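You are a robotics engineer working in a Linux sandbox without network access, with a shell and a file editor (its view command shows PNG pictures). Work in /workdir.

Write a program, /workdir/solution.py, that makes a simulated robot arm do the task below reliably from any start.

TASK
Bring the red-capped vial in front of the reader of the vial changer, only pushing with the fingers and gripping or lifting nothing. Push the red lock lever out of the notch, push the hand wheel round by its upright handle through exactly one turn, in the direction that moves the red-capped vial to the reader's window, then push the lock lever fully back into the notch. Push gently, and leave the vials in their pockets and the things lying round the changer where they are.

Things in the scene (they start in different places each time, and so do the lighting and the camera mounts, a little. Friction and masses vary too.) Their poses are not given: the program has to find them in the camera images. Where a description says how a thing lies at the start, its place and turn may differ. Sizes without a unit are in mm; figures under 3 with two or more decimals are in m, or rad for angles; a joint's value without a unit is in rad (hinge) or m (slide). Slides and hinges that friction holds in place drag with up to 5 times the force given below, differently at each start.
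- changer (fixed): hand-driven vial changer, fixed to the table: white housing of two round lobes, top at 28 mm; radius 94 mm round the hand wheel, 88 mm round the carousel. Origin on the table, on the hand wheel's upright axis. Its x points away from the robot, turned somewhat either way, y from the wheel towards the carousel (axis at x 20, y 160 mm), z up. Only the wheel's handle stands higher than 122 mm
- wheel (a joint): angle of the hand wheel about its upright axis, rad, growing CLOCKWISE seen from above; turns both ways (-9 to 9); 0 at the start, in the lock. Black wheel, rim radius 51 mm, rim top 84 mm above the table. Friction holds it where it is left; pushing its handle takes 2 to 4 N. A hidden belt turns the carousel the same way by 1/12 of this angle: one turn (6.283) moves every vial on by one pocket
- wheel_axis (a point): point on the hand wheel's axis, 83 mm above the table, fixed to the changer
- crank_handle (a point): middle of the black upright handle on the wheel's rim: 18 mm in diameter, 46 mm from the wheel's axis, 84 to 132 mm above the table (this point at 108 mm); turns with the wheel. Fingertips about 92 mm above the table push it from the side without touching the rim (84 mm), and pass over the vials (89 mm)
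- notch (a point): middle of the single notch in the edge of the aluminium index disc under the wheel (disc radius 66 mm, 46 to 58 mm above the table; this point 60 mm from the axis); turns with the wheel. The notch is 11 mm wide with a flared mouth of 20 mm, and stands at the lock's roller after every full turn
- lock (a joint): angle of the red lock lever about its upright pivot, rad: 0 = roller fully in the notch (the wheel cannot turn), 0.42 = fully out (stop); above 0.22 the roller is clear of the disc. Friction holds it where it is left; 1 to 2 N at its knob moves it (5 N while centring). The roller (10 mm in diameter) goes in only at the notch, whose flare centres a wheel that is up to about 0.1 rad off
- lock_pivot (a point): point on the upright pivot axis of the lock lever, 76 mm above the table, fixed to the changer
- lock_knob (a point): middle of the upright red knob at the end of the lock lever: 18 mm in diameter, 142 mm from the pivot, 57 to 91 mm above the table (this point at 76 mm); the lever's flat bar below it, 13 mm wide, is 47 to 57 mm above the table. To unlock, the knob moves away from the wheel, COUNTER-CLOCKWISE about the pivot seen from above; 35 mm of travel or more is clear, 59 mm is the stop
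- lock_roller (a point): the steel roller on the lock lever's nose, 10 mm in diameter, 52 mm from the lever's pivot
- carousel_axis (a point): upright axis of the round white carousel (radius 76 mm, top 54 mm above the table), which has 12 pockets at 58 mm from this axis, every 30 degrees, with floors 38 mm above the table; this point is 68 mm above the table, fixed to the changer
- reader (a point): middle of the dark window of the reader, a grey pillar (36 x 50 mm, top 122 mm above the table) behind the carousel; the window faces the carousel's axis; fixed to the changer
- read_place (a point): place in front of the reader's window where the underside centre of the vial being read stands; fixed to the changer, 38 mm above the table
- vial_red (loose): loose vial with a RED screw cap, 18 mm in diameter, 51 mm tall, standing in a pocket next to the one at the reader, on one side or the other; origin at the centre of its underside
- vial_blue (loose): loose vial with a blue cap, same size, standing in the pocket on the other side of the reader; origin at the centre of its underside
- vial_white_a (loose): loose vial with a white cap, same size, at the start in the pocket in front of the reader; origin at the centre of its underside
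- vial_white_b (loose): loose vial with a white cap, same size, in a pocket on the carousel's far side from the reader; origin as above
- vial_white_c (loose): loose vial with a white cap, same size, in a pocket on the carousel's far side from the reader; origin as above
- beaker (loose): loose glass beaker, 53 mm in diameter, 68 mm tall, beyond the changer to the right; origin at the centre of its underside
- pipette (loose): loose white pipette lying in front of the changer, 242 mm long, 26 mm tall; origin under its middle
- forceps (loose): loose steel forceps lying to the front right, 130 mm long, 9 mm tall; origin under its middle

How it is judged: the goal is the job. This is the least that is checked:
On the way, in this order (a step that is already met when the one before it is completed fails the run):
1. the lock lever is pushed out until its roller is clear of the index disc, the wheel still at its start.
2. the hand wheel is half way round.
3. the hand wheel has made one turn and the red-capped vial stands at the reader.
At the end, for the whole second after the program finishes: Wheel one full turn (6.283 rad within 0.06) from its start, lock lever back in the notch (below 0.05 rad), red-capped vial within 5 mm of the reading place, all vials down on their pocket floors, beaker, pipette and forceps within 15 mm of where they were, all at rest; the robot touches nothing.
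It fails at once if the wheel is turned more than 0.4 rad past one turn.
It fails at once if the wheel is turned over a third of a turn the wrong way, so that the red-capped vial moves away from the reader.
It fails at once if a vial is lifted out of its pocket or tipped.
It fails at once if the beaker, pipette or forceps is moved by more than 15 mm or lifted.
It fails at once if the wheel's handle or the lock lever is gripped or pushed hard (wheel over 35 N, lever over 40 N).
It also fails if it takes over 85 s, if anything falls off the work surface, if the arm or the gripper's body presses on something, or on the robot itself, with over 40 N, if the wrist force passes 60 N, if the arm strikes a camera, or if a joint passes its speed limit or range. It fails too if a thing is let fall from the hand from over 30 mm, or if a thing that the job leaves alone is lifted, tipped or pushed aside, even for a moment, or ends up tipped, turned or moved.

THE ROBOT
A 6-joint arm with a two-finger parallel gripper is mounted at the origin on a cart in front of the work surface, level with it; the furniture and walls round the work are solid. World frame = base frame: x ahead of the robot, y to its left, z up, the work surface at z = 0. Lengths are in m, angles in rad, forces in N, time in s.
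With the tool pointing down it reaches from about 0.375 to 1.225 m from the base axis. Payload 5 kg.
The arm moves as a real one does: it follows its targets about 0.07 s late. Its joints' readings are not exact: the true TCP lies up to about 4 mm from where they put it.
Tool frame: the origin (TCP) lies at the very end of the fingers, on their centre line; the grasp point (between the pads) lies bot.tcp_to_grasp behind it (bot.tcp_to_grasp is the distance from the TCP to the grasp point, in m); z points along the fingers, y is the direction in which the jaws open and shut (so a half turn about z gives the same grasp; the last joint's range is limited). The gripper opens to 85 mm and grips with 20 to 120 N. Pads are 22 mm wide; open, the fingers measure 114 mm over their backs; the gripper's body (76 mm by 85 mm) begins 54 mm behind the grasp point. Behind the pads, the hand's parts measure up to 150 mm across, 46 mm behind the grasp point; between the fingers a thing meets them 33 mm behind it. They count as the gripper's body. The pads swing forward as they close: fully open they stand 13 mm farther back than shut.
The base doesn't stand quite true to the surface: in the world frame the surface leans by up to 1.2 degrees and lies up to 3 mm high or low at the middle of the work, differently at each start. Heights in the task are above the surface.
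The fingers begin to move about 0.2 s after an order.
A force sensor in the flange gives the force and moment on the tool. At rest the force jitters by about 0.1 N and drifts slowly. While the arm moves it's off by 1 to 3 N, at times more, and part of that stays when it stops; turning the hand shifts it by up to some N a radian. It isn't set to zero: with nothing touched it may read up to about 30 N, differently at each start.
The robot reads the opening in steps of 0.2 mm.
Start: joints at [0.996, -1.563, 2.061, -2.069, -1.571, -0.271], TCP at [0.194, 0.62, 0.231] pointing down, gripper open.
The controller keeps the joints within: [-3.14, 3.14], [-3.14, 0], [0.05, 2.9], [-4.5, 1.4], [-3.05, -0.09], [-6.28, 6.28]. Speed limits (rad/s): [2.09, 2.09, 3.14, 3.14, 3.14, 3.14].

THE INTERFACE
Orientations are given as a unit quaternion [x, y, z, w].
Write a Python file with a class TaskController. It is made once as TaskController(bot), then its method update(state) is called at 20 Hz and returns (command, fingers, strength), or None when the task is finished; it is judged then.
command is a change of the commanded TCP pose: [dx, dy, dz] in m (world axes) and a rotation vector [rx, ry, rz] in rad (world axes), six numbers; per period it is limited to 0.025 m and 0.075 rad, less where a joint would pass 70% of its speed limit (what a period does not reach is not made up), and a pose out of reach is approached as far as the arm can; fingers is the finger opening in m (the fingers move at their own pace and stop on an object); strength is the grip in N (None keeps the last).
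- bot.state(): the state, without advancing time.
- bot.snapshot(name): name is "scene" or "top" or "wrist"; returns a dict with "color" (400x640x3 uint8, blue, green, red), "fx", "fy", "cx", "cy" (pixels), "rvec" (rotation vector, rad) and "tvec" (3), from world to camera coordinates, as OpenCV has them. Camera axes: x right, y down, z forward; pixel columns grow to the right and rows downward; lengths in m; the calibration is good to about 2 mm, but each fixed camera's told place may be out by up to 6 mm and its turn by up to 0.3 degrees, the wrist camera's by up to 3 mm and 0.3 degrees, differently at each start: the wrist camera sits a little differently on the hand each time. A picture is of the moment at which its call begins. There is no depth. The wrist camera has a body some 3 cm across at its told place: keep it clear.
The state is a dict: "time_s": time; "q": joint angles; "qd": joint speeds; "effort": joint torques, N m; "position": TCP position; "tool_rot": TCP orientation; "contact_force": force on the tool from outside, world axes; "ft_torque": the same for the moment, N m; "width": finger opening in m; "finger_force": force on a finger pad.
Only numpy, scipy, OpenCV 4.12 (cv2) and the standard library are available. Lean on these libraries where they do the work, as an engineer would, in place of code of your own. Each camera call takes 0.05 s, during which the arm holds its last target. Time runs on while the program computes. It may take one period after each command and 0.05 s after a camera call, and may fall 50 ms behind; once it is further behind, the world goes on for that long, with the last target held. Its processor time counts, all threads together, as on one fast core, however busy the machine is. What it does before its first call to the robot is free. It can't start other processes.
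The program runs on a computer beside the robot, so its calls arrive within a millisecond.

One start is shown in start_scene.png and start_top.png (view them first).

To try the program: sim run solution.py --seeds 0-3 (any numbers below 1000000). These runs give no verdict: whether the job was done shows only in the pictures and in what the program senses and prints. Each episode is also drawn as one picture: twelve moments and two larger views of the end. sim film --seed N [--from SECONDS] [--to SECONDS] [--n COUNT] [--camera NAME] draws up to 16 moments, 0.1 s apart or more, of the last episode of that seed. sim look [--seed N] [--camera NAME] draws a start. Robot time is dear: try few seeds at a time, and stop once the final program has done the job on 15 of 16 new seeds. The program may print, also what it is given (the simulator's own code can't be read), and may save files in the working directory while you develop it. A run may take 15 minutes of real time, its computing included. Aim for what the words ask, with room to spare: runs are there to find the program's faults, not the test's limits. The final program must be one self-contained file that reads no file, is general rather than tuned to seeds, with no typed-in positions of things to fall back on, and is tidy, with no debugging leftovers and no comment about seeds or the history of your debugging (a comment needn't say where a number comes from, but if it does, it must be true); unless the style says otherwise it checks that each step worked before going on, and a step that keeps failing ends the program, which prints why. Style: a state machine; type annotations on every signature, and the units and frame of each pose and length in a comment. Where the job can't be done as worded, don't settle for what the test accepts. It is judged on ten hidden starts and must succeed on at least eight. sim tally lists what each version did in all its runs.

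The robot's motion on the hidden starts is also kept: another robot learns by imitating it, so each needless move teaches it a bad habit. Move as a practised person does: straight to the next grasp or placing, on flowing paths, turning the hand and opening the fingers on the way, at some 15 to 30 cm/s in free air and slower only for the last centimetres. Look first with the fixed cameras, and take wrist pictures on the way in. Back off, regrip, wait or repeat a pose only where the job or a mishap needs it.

View /workdir/start_scene.png

View /workdir/start_top.png

```bash
cd /workdir; ls -la; sim --help; sim run --help; sim look --help; sim film --help; python -V; nproc
```

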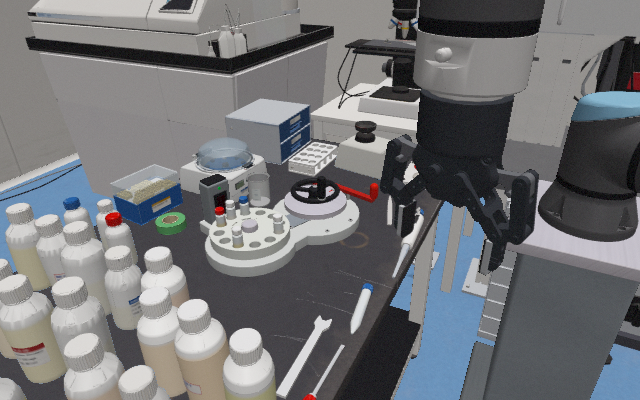

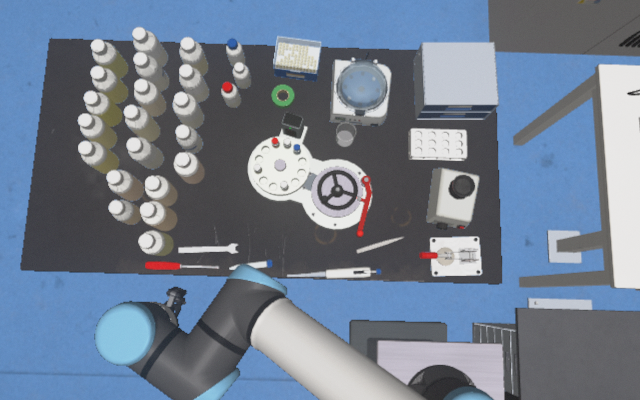

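```text
total 792
drwxr-xr-x  3 agent agent   4096 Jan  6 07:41 .
drwxr-xr-x 23 root  root    4096 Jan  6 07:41 ..
drwxr-xr-x  2 agent agent   4096 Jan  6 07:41 pics
-rw-r--r--  1 agent agent 427069 Jan  1  1970 start_scene.png
-rw-r--r--  1 agent agent 367643 Jan  1  1970 start_top.png
usage: sim [-h] {run,look,film,tally} ...

positional arguments:
  {run,look,film,tally}

options:
  -h, --help            show this help message and exit
usage: sim run [-h] [--seeds SEEDS] [--film] program

positional arguments:
  program

options:
  -h, --help     show this help message and exit
  --seeds SEEDS
  --film
usage: sim look [-h] [--seed SEED] [--camera CAMERA]

options:
  -h, --help       show this help message and exit
  --seed SEED
  --camera CAMERA
usage: sim film [-h] [--seed SEED] [--from START] [--to STOP] [--n N]
                [--camera CAMERA]

options:
  -h, --help       show this help message and exit
  --seed SEED
  --from START
  --to STOP
  --n N
  --camera CAMERA
Python 3.13.15
4
```

```bash
cd /workdir; mkdir -p data; cat > grab.py <<'E'
import pickle, time, numpy as np, glob
class TaskController:
    def __init__(s,bot):
        d={n:bot.snapshot(n) for n in ("top","scene","wrist")}
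        d['state']=bot.state(); d['t2g']=bot.tcp_to_grasp
        n=len(glob.glob('/workdir/data/g*.pkl'))
        pickle.dump(d,open(f'/workdir/data/g{n}.pkl','wb'))
        print(n,d['state'],bot.tcp_to_grasp)
        for k in ("top","scene","wrist"): print(k,{a:b for a,b in d[k].items() if a!='color'})
    def update(s,st): return None
E
sim run grab.py --seeds 0-5; ls pics data
```

```text
seed 0: ran (1.45 s)
  peaks (forces smoothed over 0.04 s; joint_speed as a share of its limit): {'wrist_N': 0.03, 'joint_speed': 0.0}
  printed:
    2 {'time_s': 0.15, 'q': array([ 0.99599562, -1.56330048,  2.06120689, -2.06879456, -1.57080292,
           -0.27098826]), 'qd': array([ 0.00080659, -0.00177889, -0.00293496,  0.00087954,  0.00066734,
           -0.00036494]), 'effort': array([ 9.81421462e-02, -4.30997960e+01, -4.12462852e+01, -4.08183873e+00,
           -2.28245132e-02, -2.97673154e-02]), 'position': array([0.19445857, 0.62024542, 0.23134151]), 'tool_rot': array([ 8.05965328e-01,  5.91962742e-01,  4.40973973e-05, -1.31971798e-05]), 'contact_force': array([ 2.90840971,  5.61582373, -9.27093867]), 'ft_torque': array([ 0.14832681, -0.17886972, -0.06554254]), 'finger_force': 0.0, 'width': 0.08532000000000001} 0.0187
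    top {'fx': 529.5778228264263, 'fy': 529.5778228264263, 'cx': 315.78571805621596, 'cy': 197.15346930362216, 'rvec': array([ 2.11847128, -2.11478929,  0.19433017]), 'tvec': array([0.33588183, 0.51646279, 1.30632009])}
    scene {'fx': 444.83356797322864, 'fy': 444.83356797322864, 'cx': 322.44100087954735, 'cy': 198.48428294376535, 'rvec': array([ 0.5272931, -2.4492768,  1.4513129]), 'tvec': array([0.56208319, 0.0303868 , 0.96255132])}
    wrist {'fx': 322.1149315934599, 'fy': 322.1149315934599, 'cx': 318.5869948450483, 'cy': 199.93200213386788, 'rvec': array([-2.82967549,  0.43309255,  0.06169372]), 'tvec': array([-0.00632145,  0.58736054,  0.56096061])}
seed 1: ran (1.45 s)
  peaks (forces smoothed over 0.04 s; joint_speed as a share of its limit): {'wrist_N': 0.03, 'joint_speed': 0.0}
  printed:
    0 {'time_s': 0.15, 'q': array([ 0.99599891, -1.56329922,  2.06119868, -2.06879316, -1.57081309,
           -0.27100079]), 'qd': array([-0.00164129, -0.00213376, -0.00071165, -0.00234468, -0.00166002,
            0.00218133]), 'effort': array([-9.68400837e-01, -4.17438256e+01, -4.15994981e+01, -4.11694496e+00,
           -1.24804288e-02,  5.49911618e-02]), 'position': array([0.19446134, 0.62024804, 0.23134566]), 'tool_rot': array([ 8.05960647e-01,  5.91969115e-01,  4.84994563e-05, -9.42770705e-06]), 'contact_force': array([ 0.91284562, -5.385408  , -2.36278871]), 'ft_torque': array([-0.06162414,  0.02146854, -0.06561627]), 'finger_force': 0.0, 'width': 0.08532000000000001} 0.0187
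    top {'fx': 529.5778228264263, 'fy': 529.5778228264263, 'cx': 315.78571805621596, 'cy': 197.15346930362216, 'rvec': array([ 2.1256545 , -2.16557268,  0.16949996]), 'tvec': array([0.32911935, 0.47787285, 1.32478401])}
    scene {'fx': 444.83356797322864, 'fy': 444.83356797322864, 'cx': 322.44100087954735, 'cy': 198.48428294376535, 'rvec': array([ 0.61720077, -2.43799344,  1.45042217]), 'tvec': array([0.61692813, 0.05038099, 0.95583872])}
    wrist {'fx': 322.1149315934599, 'fy': 322.1149315934599, 'cx': 318.5869948450483, 'cy': 199.93200213386788, 'rvec': array([-2.82967559,  0.43309292,  0.06169375]), 'tvec': array([-0.00632629,  0.58735995,  0.56096106])}
seed 2: ran (1.45 s)
  peaks (forces smoothed over 0.04 s; joint_speed as a share of its limit): {'wrist_N': 0.03, 'joint_speed': 0.0}
  printed:
    3 {'time_s': 0.15, 'q': array([ 0.99600269, -1.5632903 ,  2.06120085, -2.06879945, -1.57080312,
           -0.27099522]), 'qd': array([-0.00215763, -0.00122105,  0.00195437, -0.00023915,  0.00249679,
           -0.00023255]), 'effort': array([ 2.03397600e-01, -4.35388270e+01, -4.11178801e+01, -4.11566396e+00,
           -2.67472048e-02, -6.21721213e-02]), 'position': array([0.19445713, 0.62025123, 0.23133948]), 'tool_rot': array([ 8.05961175e-01,  5.91968396e-01,  4.44832132e-05, -1.32376039e-05]), 'contact_force': array([-0.31360141, -1.87707654, -7.81734098]), 'ft_torque': array([ 0.06715871,  0.10910676, -0.03669583]), 'finger_force': 0.0, 'width': 0.08532000000000001} 0.0187
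    top {'fx': 529.5778228264263, 'fy': 529.5778228264263, 'cx': 315.78571805621596, 'cy': 197.15346930362216, 'rvec': array([ 2.07951965, -2.14511731,  0.18156128]), 'tvec': array([0.34004846, 0.48886194, 1.32787409])}
    scene {'fx': 444.83356797322864, 'fy': 444.83356797322864, 'cx': 322.44100087954735, 'cy': 198.48428294376535, 'rvec': array([ 0.58730466, -2.44663134,  1.43543507]), 'tvec': array([0.57494095, 0.04133703, 0.9547809 ])}
    wrist {'fx': 322.1149315934599, 'fy': 322.1149315934599, 'cx': 318.5869948450483, 'cy': 199.93200213386788, 'rvec': array([-2.82967554,  0.43309231,  0.06169369]), 'tvec': array([-0.00633408,  0.58736079,  0.5609631 ])}
seed 3: ran (1.45 s)
  peaks (forces smoothed over 0.04 s; joint_speed as a share of its limit): {'wrist_N': 0.03, 'joint_speed': 0.0}
  printed:
    1 {'time_s': 0.15, 'q': array([ 0.99600036, -1.5632905 ,  2.06120286, -2.06879821, -1.57079764,
           -0.27100748]), 'qd': array([-0.00207593,  0.00102157,  0.00085761,  0.00067291,  0.00233468,
           -0.00109337]), 'effort': array([ 1.04451753e+00, -4.36550197e+01, -4.10564596e+01, -4.13513009e+00,
            3.71560389e-02,  1.95085372e-02]), 'position': array([0.19445643, 0.62025038, 0.2313382 ]), 'tool_rot': array([ 8.05958236e-01,  5.91972398e-01,  4.20866269e-05, -1.52595531e-05]), 'contact_force': array([2.70928816, 0.00841796, 0.25293678]), 'ft_torque': array([ 0.00158312, -0.05074409, -0.0143496 ]), 'finger_force': 0.0, 'width': 0.08532000000000001} 0.0187
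    top {'fx': 529.5778228264263, 'fy': 529.5778228264263, 'cx': 315.78571805621596, 'cy': 197.15346930362216, 'rvec': array([ 2.10074779, -2.12873009,  0.19621599]), 'tvec': array([0.3312253 , 0.49055454, 1.31923193])}
    scene {'fx': 444.83356797322864, 'fy': 444.83356797322864, 'cx': 322.44100087954735, 'cy': 198.48428294376535, 'rvec': array([ 0.60162485, -2.42265497,  1.46036053]), 'tvec': array([0.58968653, 0.05520852, 0.95715964])}
    wrist {'fx': 322.1149315934599, 'fy': 322.1149315934599, 'cx': 318.5869948450483, 'cy': 199.93200213386788, 'rvec': array([-2.82967548,  0.43309258,  0.06169381]), 'tvec': array([-0.00632507,  0.5873594 ,  0.56096057])}
seed 4: ran (1.45 s)
  peaks (forces smoothed over 0.04 s; joint_speed as a share of its limit): {'wrist_N': 0.02, 'joint_speed': 0.0}
  printed:
    5 {'time_s': 0.15, 'q': array([ 0.99600785, -1.56329995,  2.06120132, -2.06879686, -1.57079971,
           -0.27099996]), 'qd': array([ 0.00301556, -0.0001447 ,  0.00376108, -0.00115548,  0.00182268,
            0.00120344]), 'effort': array([-6.44915727e-01, -4.17725102e+01, -4.15830095e+01, -4.10275576e+00,
           -5.91493697e-03,  2.18046822e-02]), 'position': array([0.19445229, 0.62025151, 0.23134492]), 'tool_rot': array([ 8.05958246e-01,  5.91972384e-01,  4.69590583e-05, -1.59994306e-05]), 'contact_force': array([-6.52520336, -0.68203232, -1.74288129]), 'ft_torque': array([ 0.00839117,  0.20962352, -0.06996579]), 'finger_force': 0.0, 'width': 0.08532000000000001} 0.0187
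    top {'fx': 529.5778228264263, 'fy': 529.5778228264263, 'cx': 315.78571805621596, 'cy': 197.15346930362216, 'rvec': array([ 2.09546736, -2.16223707,  0.20538506]), 'tvec': array([0.3338457 , 0.51129931, 1.3091351 ])}
    scene {'fx': 444.83356797322864, 'fy': 444.83356797322864, 'cx': 322.44100087954735, 'cy': 198.48428294376535, 'rvec': array([ 0.60759417, -2.45869235,  1.45510662]), 'tvec': array([0.59395526, 0.05810368, 0.98558701])}
    wrist {'fx': 322.1149315934599, 'fy': 322.1149315934599, 'cx': 318.5869948450483, 'cy': 199.93200213386788, 'rvec': array([-2.8296757 ,  0.43309262,  0.06169372]), 'tvec': array([-0.00632609,  0.58736007,  0.56096105])}
seed 5: ran (1.45 s)
  peaks (forces smoothed over 0.04 s; joint_speed as a share of its limit): {'wrist_N': 0.03, 'joint_speed': 0.0}
  printed:
    4 {'time_s': 0.15, 'q': array([ 0.99600328, -1.56330294,  2.06119862, -2.06880116, -1.57079649,
           -0.27101102]), 'qd': array([ 0.00113063, -0.00151018,  0.00015747,  0.00276464,  0.00349765,
           -0.00035711]), 'effort': array([ 4.77107236e-02, -4.35566396e+01, -4.10812554e+01, -4.11067863e+00,
           -4.54023858e-02,  6.93267669e-03]), 'position': array([0.19445576, 0.62025332, 0.23134899]), 'tool_rot': array([ 8.05956324e-01,  5.91975000e-01,  5.10593534e-05, -1.92757917e-05]), 'contact_force': array([ 0.91368892, -6.66301846, -1.17517392]), 'ft_torque': array([-0.38529278, -0.12807698,  0.26002372]), 'finger_force': 0.0, 'width': 0.08532000000000001} 0.0187
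    top {'fx': 529.5778228264263, 'fy': 529.5778228264263, 'cx': 315.78571805621596, 'cy': 197.15346930362216, 'rvec': array([ 2.06539596, -2.15091214,  0.19443988]), 'tvec': array([0.34127034, 0.49324216, 1.32515658])}
    scene {'fx': 444.83356797322864, 'fy': 444.83356797322864, 'cx': 322.44100087954735, 'cy': 198.48428294376535, 'rvec': array([ 0.58800665, -2.397526  ,  1.46657518]), 'tvec': array([0.61656702, 0.06707648, 0.95583804])}
    wrist {'fx': 322.1149315934599, 'fy': 322.1149315934599, 'cx': 318.5869948450483, 'cy': 199.93200213386788, 'rvec': array([-2.82967549,  0.43309288,  0.0616938 ]), 'tvec': array([-0.00633063,  0.58736096,  0.56096256])}
6 run
data:
g0.pkl
g1.pkl
g2.pkl
g3.pkl
g4.pkl
g5.pkl

pics:
```

```bash
cd /workdir; cat > v.py <<'E'
import pickle,cv2,numpy as np
T=[];S=[]
for i in range(6):
    d=pickle.load(open(f'data/g{i}.pkl','rb'))
    T.append(cv2.resize(d['top']['color'][90:270,220:420],None,fx=3.2,fy=3.2,interpolation=cv2.INTER_CUBIC))
    S.append(cv2.resize(d['scene']['color'][140:300,180:410],None,fx=2.8,fy=2.8,interpolation=cv2.INTER_CUBIC))
    for k in('top','scene','wrist'):
        R=cv2.Rodrigues(d[k]['rvec'])[0]; print(k,-R.T@d[k]['tvec'],R[2])
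from scipy.spatial.transform import Rotation as Ro
Rt=Ro.from_quat(d['state']['tool_rot']).as_matrix()
print(Rt, Rt.T@(-R.T@d[k]['tvec']-d['state']['position']), Rt.T@R.T)
cv2.imwrite('pics/T.png',np.vstack([np.hstack(T[:3]),np.hstack(T[3:])]))
cv2.imwrite('pics/S.png',np.vstack([np.hstack(S[:3]),np.hstack(S[3:])]))
cv2.imwrite('pics/W.png',d['wrist']['color'])
E
python v.py
```

View /workdir/pics/T.png

View /workdir/pics/S.png

View /workdir/pics/W.png

```text
top [0.2790302  0.33077268 1.38002401] [ 0.1506285  -0.00779316 -0.98855972]
scene [0.16656185 1.0115571  0.4957576 ] [ 0.40773575 -0.77701641 -0.47958008]
wrist [0.22152022 0.68522226 0.37564383] [-0.08332134 -0.2651043  -0.96061296]
top [0.23000303 0.31327153 1.39272624] [ 0.19350095  0.00835247 -0.98106453]
scene [0.13722496 1.00114177 0.49579957] [ 0.4137292  -0.78152659 -0.46695217]
wrist [0.22151875 0.6852221  0.37564339] [-0.08332137 -0.26510445 -0.96061292]
top [0.25690967 0.32455154 1.3837219 ] [ 0.19076638  0.00900779 -0.98159414]
scene [0.14239178 0.9871232  0.49867654] [ 0.38598434 -0.79086411 -0.47492109]
wrist [0.22151558 0.68522424 0.37564313] [-0.08332131 -0.26510445 -0.96061292]
top [0.23753642 0.30225042 1.40359884] [ 0.18982514  0.016292   -0.98168273]
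scene [0.13579342 0.98538669 0.50442605] [ 0.40263312 -0.77542698 -0.48641502]
wrist [0.2215278  0.68522138 0.37564546] [-0.08332126 -0.26510445 -0.96061293]
top [0.23200385 0.30390057 1.40342862] [ 0.19930072  0.01239993 -0.97985992]
scene [0.14741434 1.01213592 0.50212587] [ 0.42829372 -0.78280155 -0.45142687]
wrist [0.22152479 0.68522233 0.37564491] [-0.08332139 -0.26510439 -0.96061293]
top [0.2742494  0.33331393 1.37855132] [ 0.18244923 -0.0115586  -0.98314733]
scene [0.15913884 1.01729085 0.51704428] [ 0.38900427 -0.78297146 -0.48541876]
wrist [0.22151991 0.68522245 0.37564383] [-0.08332128 -0.26510425 -0.96061298]
[[ 2.99137388e-01  9.54210050e-01  5.67516384e-05]
 [ 9.54210047e-01 -2.99137392e-01  8.13866773e-05]
 [ 9.46365226e-05  2.98071854e-05 -9.99999995e-01]] [ 0.07010652  0.00639726 -0.14429209] [[ 7.76234155e-06 -9.60586701e-01 -2.77980558e-01]
 [ 9.99999970e-01  7.52313456e-05 -2.32044605e-04]
 [ 2.43811813e-04 -2.77980548e-01  9.60586673e-01]]
```

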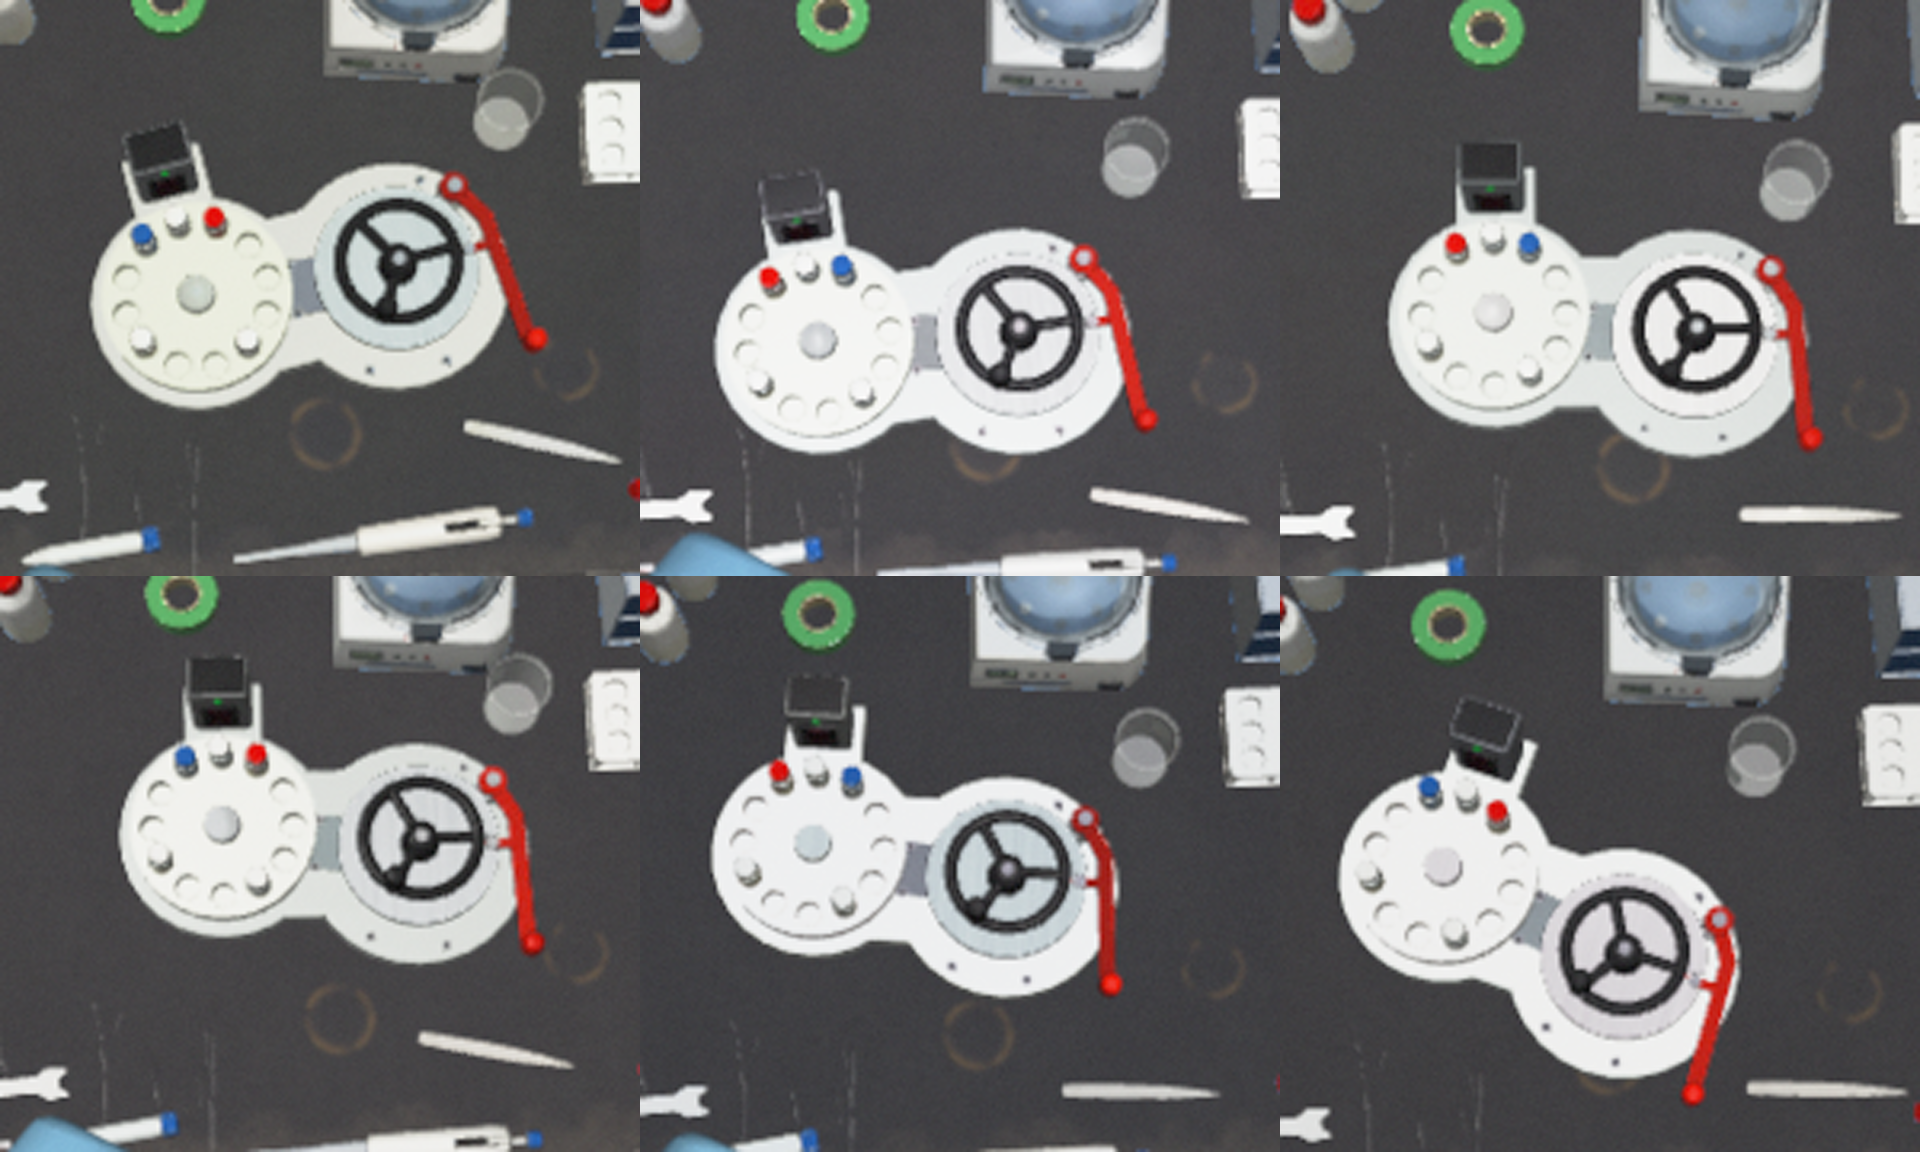

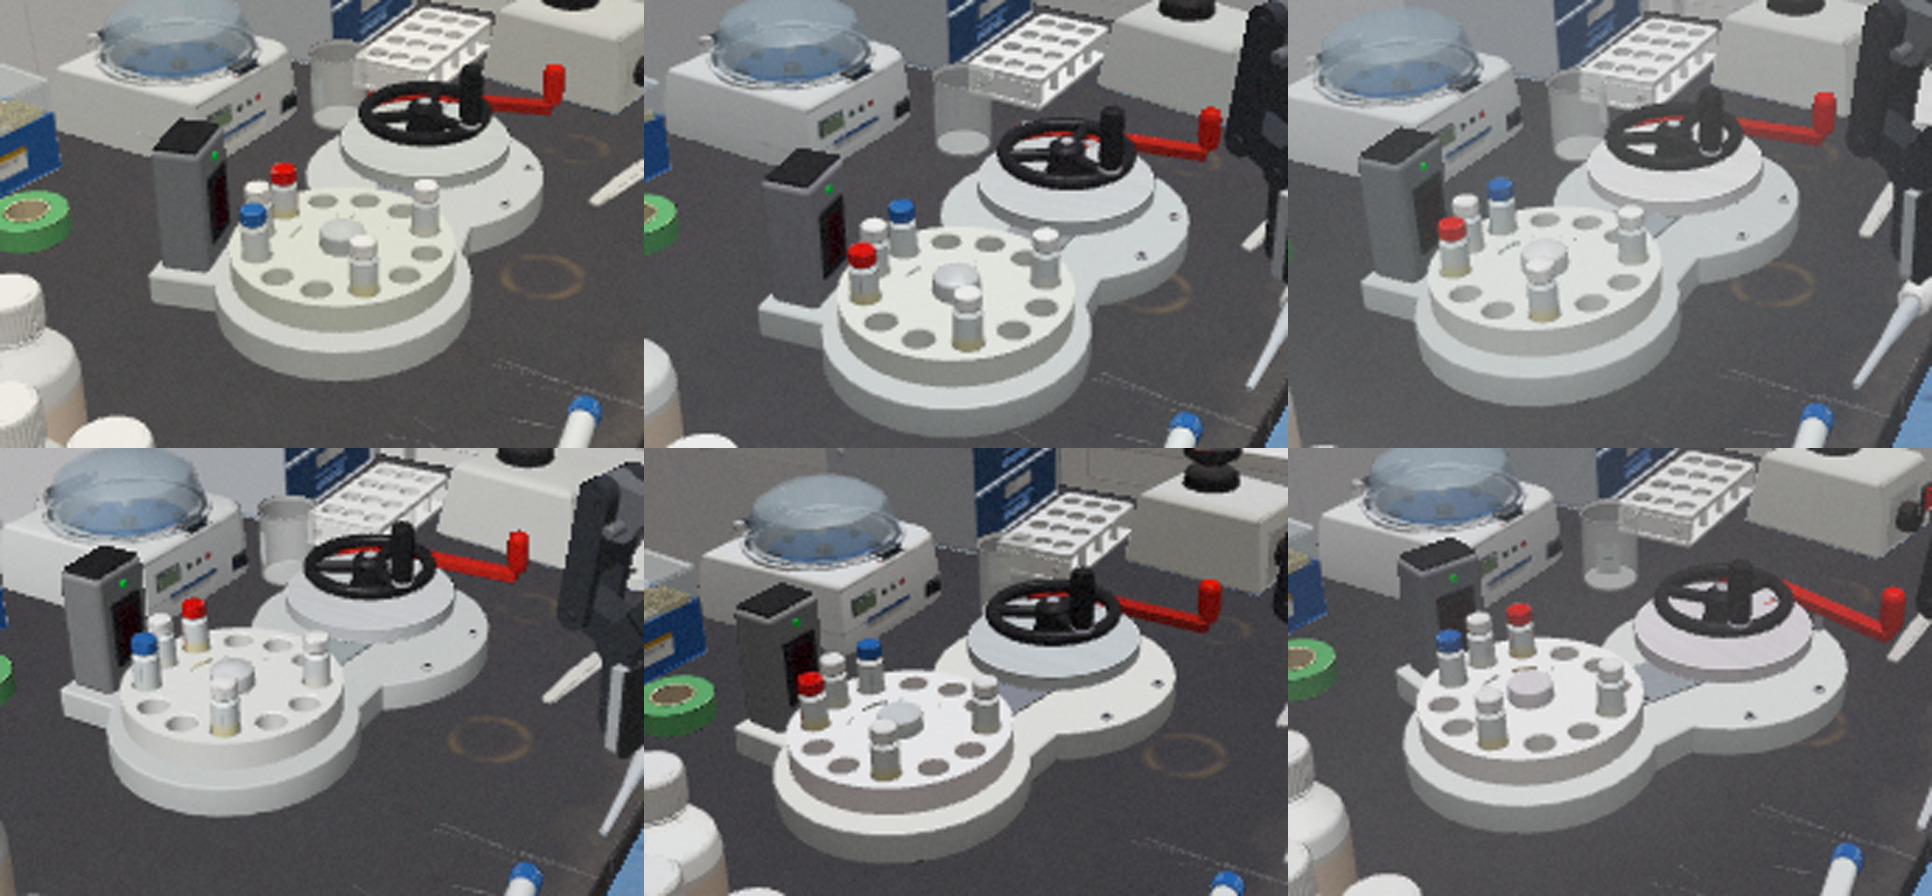

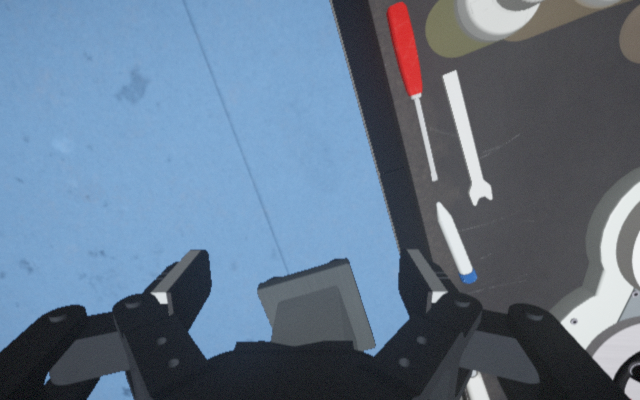

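```bash
cd /workdir; cat > p0.py <<'E'
import pickle,cv2,numpy as np
def Hm(s,z):
    R=cv2.Rodrigues(s['rvec'])[0];K=np.array([[s['fx'],0,s['cx']],[0,s['fy'],s['cy']],[0,0,1]])
    return K@np.c_[R[:,0],R[:,1],R[:,2]*z+s['tvec']]
def rect(s,z,x0,y0,nx,ny,res,yaw=0):
    c,n=np.cos(yaw)*res,np.sin(yaw)*res
    A=np.array([[c,-n,x0],[n,c,y0],[0,0,1]])
    return cv2.warpPerspective(s['color'],Hm(s,z)@A,(nx,ny),flags=cv2.INTER_LINEAR|cv2.WARP_INVERSE_MAP)
def coarse(s):
    g=rect(s,.078,.3,-.3,350,550,.002).max(2).astype(np.float32)
    yy,xx=np.mgrid[-32:33,-32:33];r=np.hypot(xx,yy)*2
    t=np.where((r>41)&(r<51),0,1).astype(np.float32)
    m=cv2.matchTemplate(g,t,cv2.TM_CCOEFF)
    _,v,_,p=cv2.minMaxLoc(m)
    w=np.array([.3+(p[0]+32)*.002,-.3+(p[1]+32)*.002])
    g=rect(s,.04,.3,-.3,350,550,.002).min(2).astype(np.float32)
    g=cv2.filter2D(g,-1,(np.hypot(*np.mgrid[-42:43,-42:43])<42).astype(np.float32))
    a=np.linspace(-.8,.8,161)
    P=w+np.c_[.02*np.cos(a)-.16*np.sin(a),.02*np.sin(a)+.16*np.cos(a)]
    sc=g[((P[:,1]+.3)/.002).round().astype(int),((P[:,0]-.3)/.002).round().astype(int)]
    return w,a[sc.argmax()]
if __name__=='__main__':
  for i in range(6):
    d=pickle.load(open(f'data/g{i}.pkl','rb'));print(coarse(d['top']))
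E
python p0.py
cat > grab2.py <<'E'
import pickle, numpy as np, sys
sys.path.insert(0,'/workdir')
from scipy.spatial.transform import Rotation as Ro
E
sed -n '1,/^if __name__/p' p0.py | head -n -1 >> grab2.py
cat >> grab2.py <<'E'
class TaskController:
    def __init__(s,bot):
        s.bot=bot; s.top=bot.snapshot('top'); s.w,s.a=coarse(s.top); s.g=s.run(); s.pics=[]; s.log=[]
    def run(s):
        st=s.bot.state(); R=Ro.from_quat(st['tool_rot']).as_matrix()
        cur=np.r_[st['position'],np.arctan2(R[1,0],R[0,0])]
        c,n=np.cos(s.a),np.sin(s.a)
        for x,y,z,yaw in [(-.09,.05,.2,100),(-.09,-.07,.16,110),(-.09,-.07,.115,105),(-.05,-.015,.155,60),(-.03,-.06,.2,0),(-.09,-.07,.16,-65),(-.02,.045,.155,-120)]:
            goal=np.array([s.w[0]+c*x-n*y,s.w[1]+n*x+c*y,z,np.radians(yaw)+s.a])
            N=int(max(np.linalg.norm((goal-cur)[:3])/.008,abs(goal[3]-cur[3])/.04,8)); p0=cur.copy()
            for k in range(1,N+1):
                u=k/N;p=p0+(goal-p0)*(3*u*u-2*u**3);d=p-cur;cur=p
                s.cur=cur
                yield np.r_[d[:3],0,0,d[3]]
                if k==int(N*.7): s.pics.append(dict(s.bot.snapshot('wrist'),moving=True))
            for k in range(5): yield np.zeros(6)
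            s.pics.append(dict(s.bot.snapshot('wrist'),moving=False,state=s.bot.state()))
        pickle.dump(dict(pics=s.pics,log=s.log,top=s.top,w=s.w,a=s.a),open('/workdir/data/w%d.pkl'%(s.w[0]*1e3),'wb'))
    def update(s,st):
        c=next(s.g,None); s.log.append((st,s.cur))
        return None if c is None else (c,0.,20.)
E
sim run grab2.py --seeds 0-1; ls data
```

```text
(array([0.542, 0.248]), np.float64(0.26))
(array([0.502, 0.268]), np.float64(0.15999999999999992))
(array([0.524, 0.25 ]), np.float64(0.039999999999999925))
(array([0.558, 0.232]), np.float64(0.010000000000000009))
(array([0.54 , 0.272]), np.float64(-0.08000000000000007))
(array([0.49, 0.29]), np.float64(-0.37000000000000005))
seed 0: ran (12.25 s)
  peaks (forces smoothed over 0.04 s; joint_speed as a share of its limit): {'wrist_N': 3.47, 'joint_speed': 0.48}
seed 1: ran (12.4 s)
  peaks (forces smoothed over 0.04 s; joint_speed as a share of its limit): {'wrist_N': 3.48, 'joint_speed': 0.49}
seed 0 drawn, picture: /workdir/pics/film_8_0.png
seed 1 drawn, picture: /workdir/pics/film_8_1.png
2 run
g0.pkl
g1.pkl
g2.pkl
g3.pkl
g4.pkl
g5.pkl
w524.pkl
w542.pkl
```

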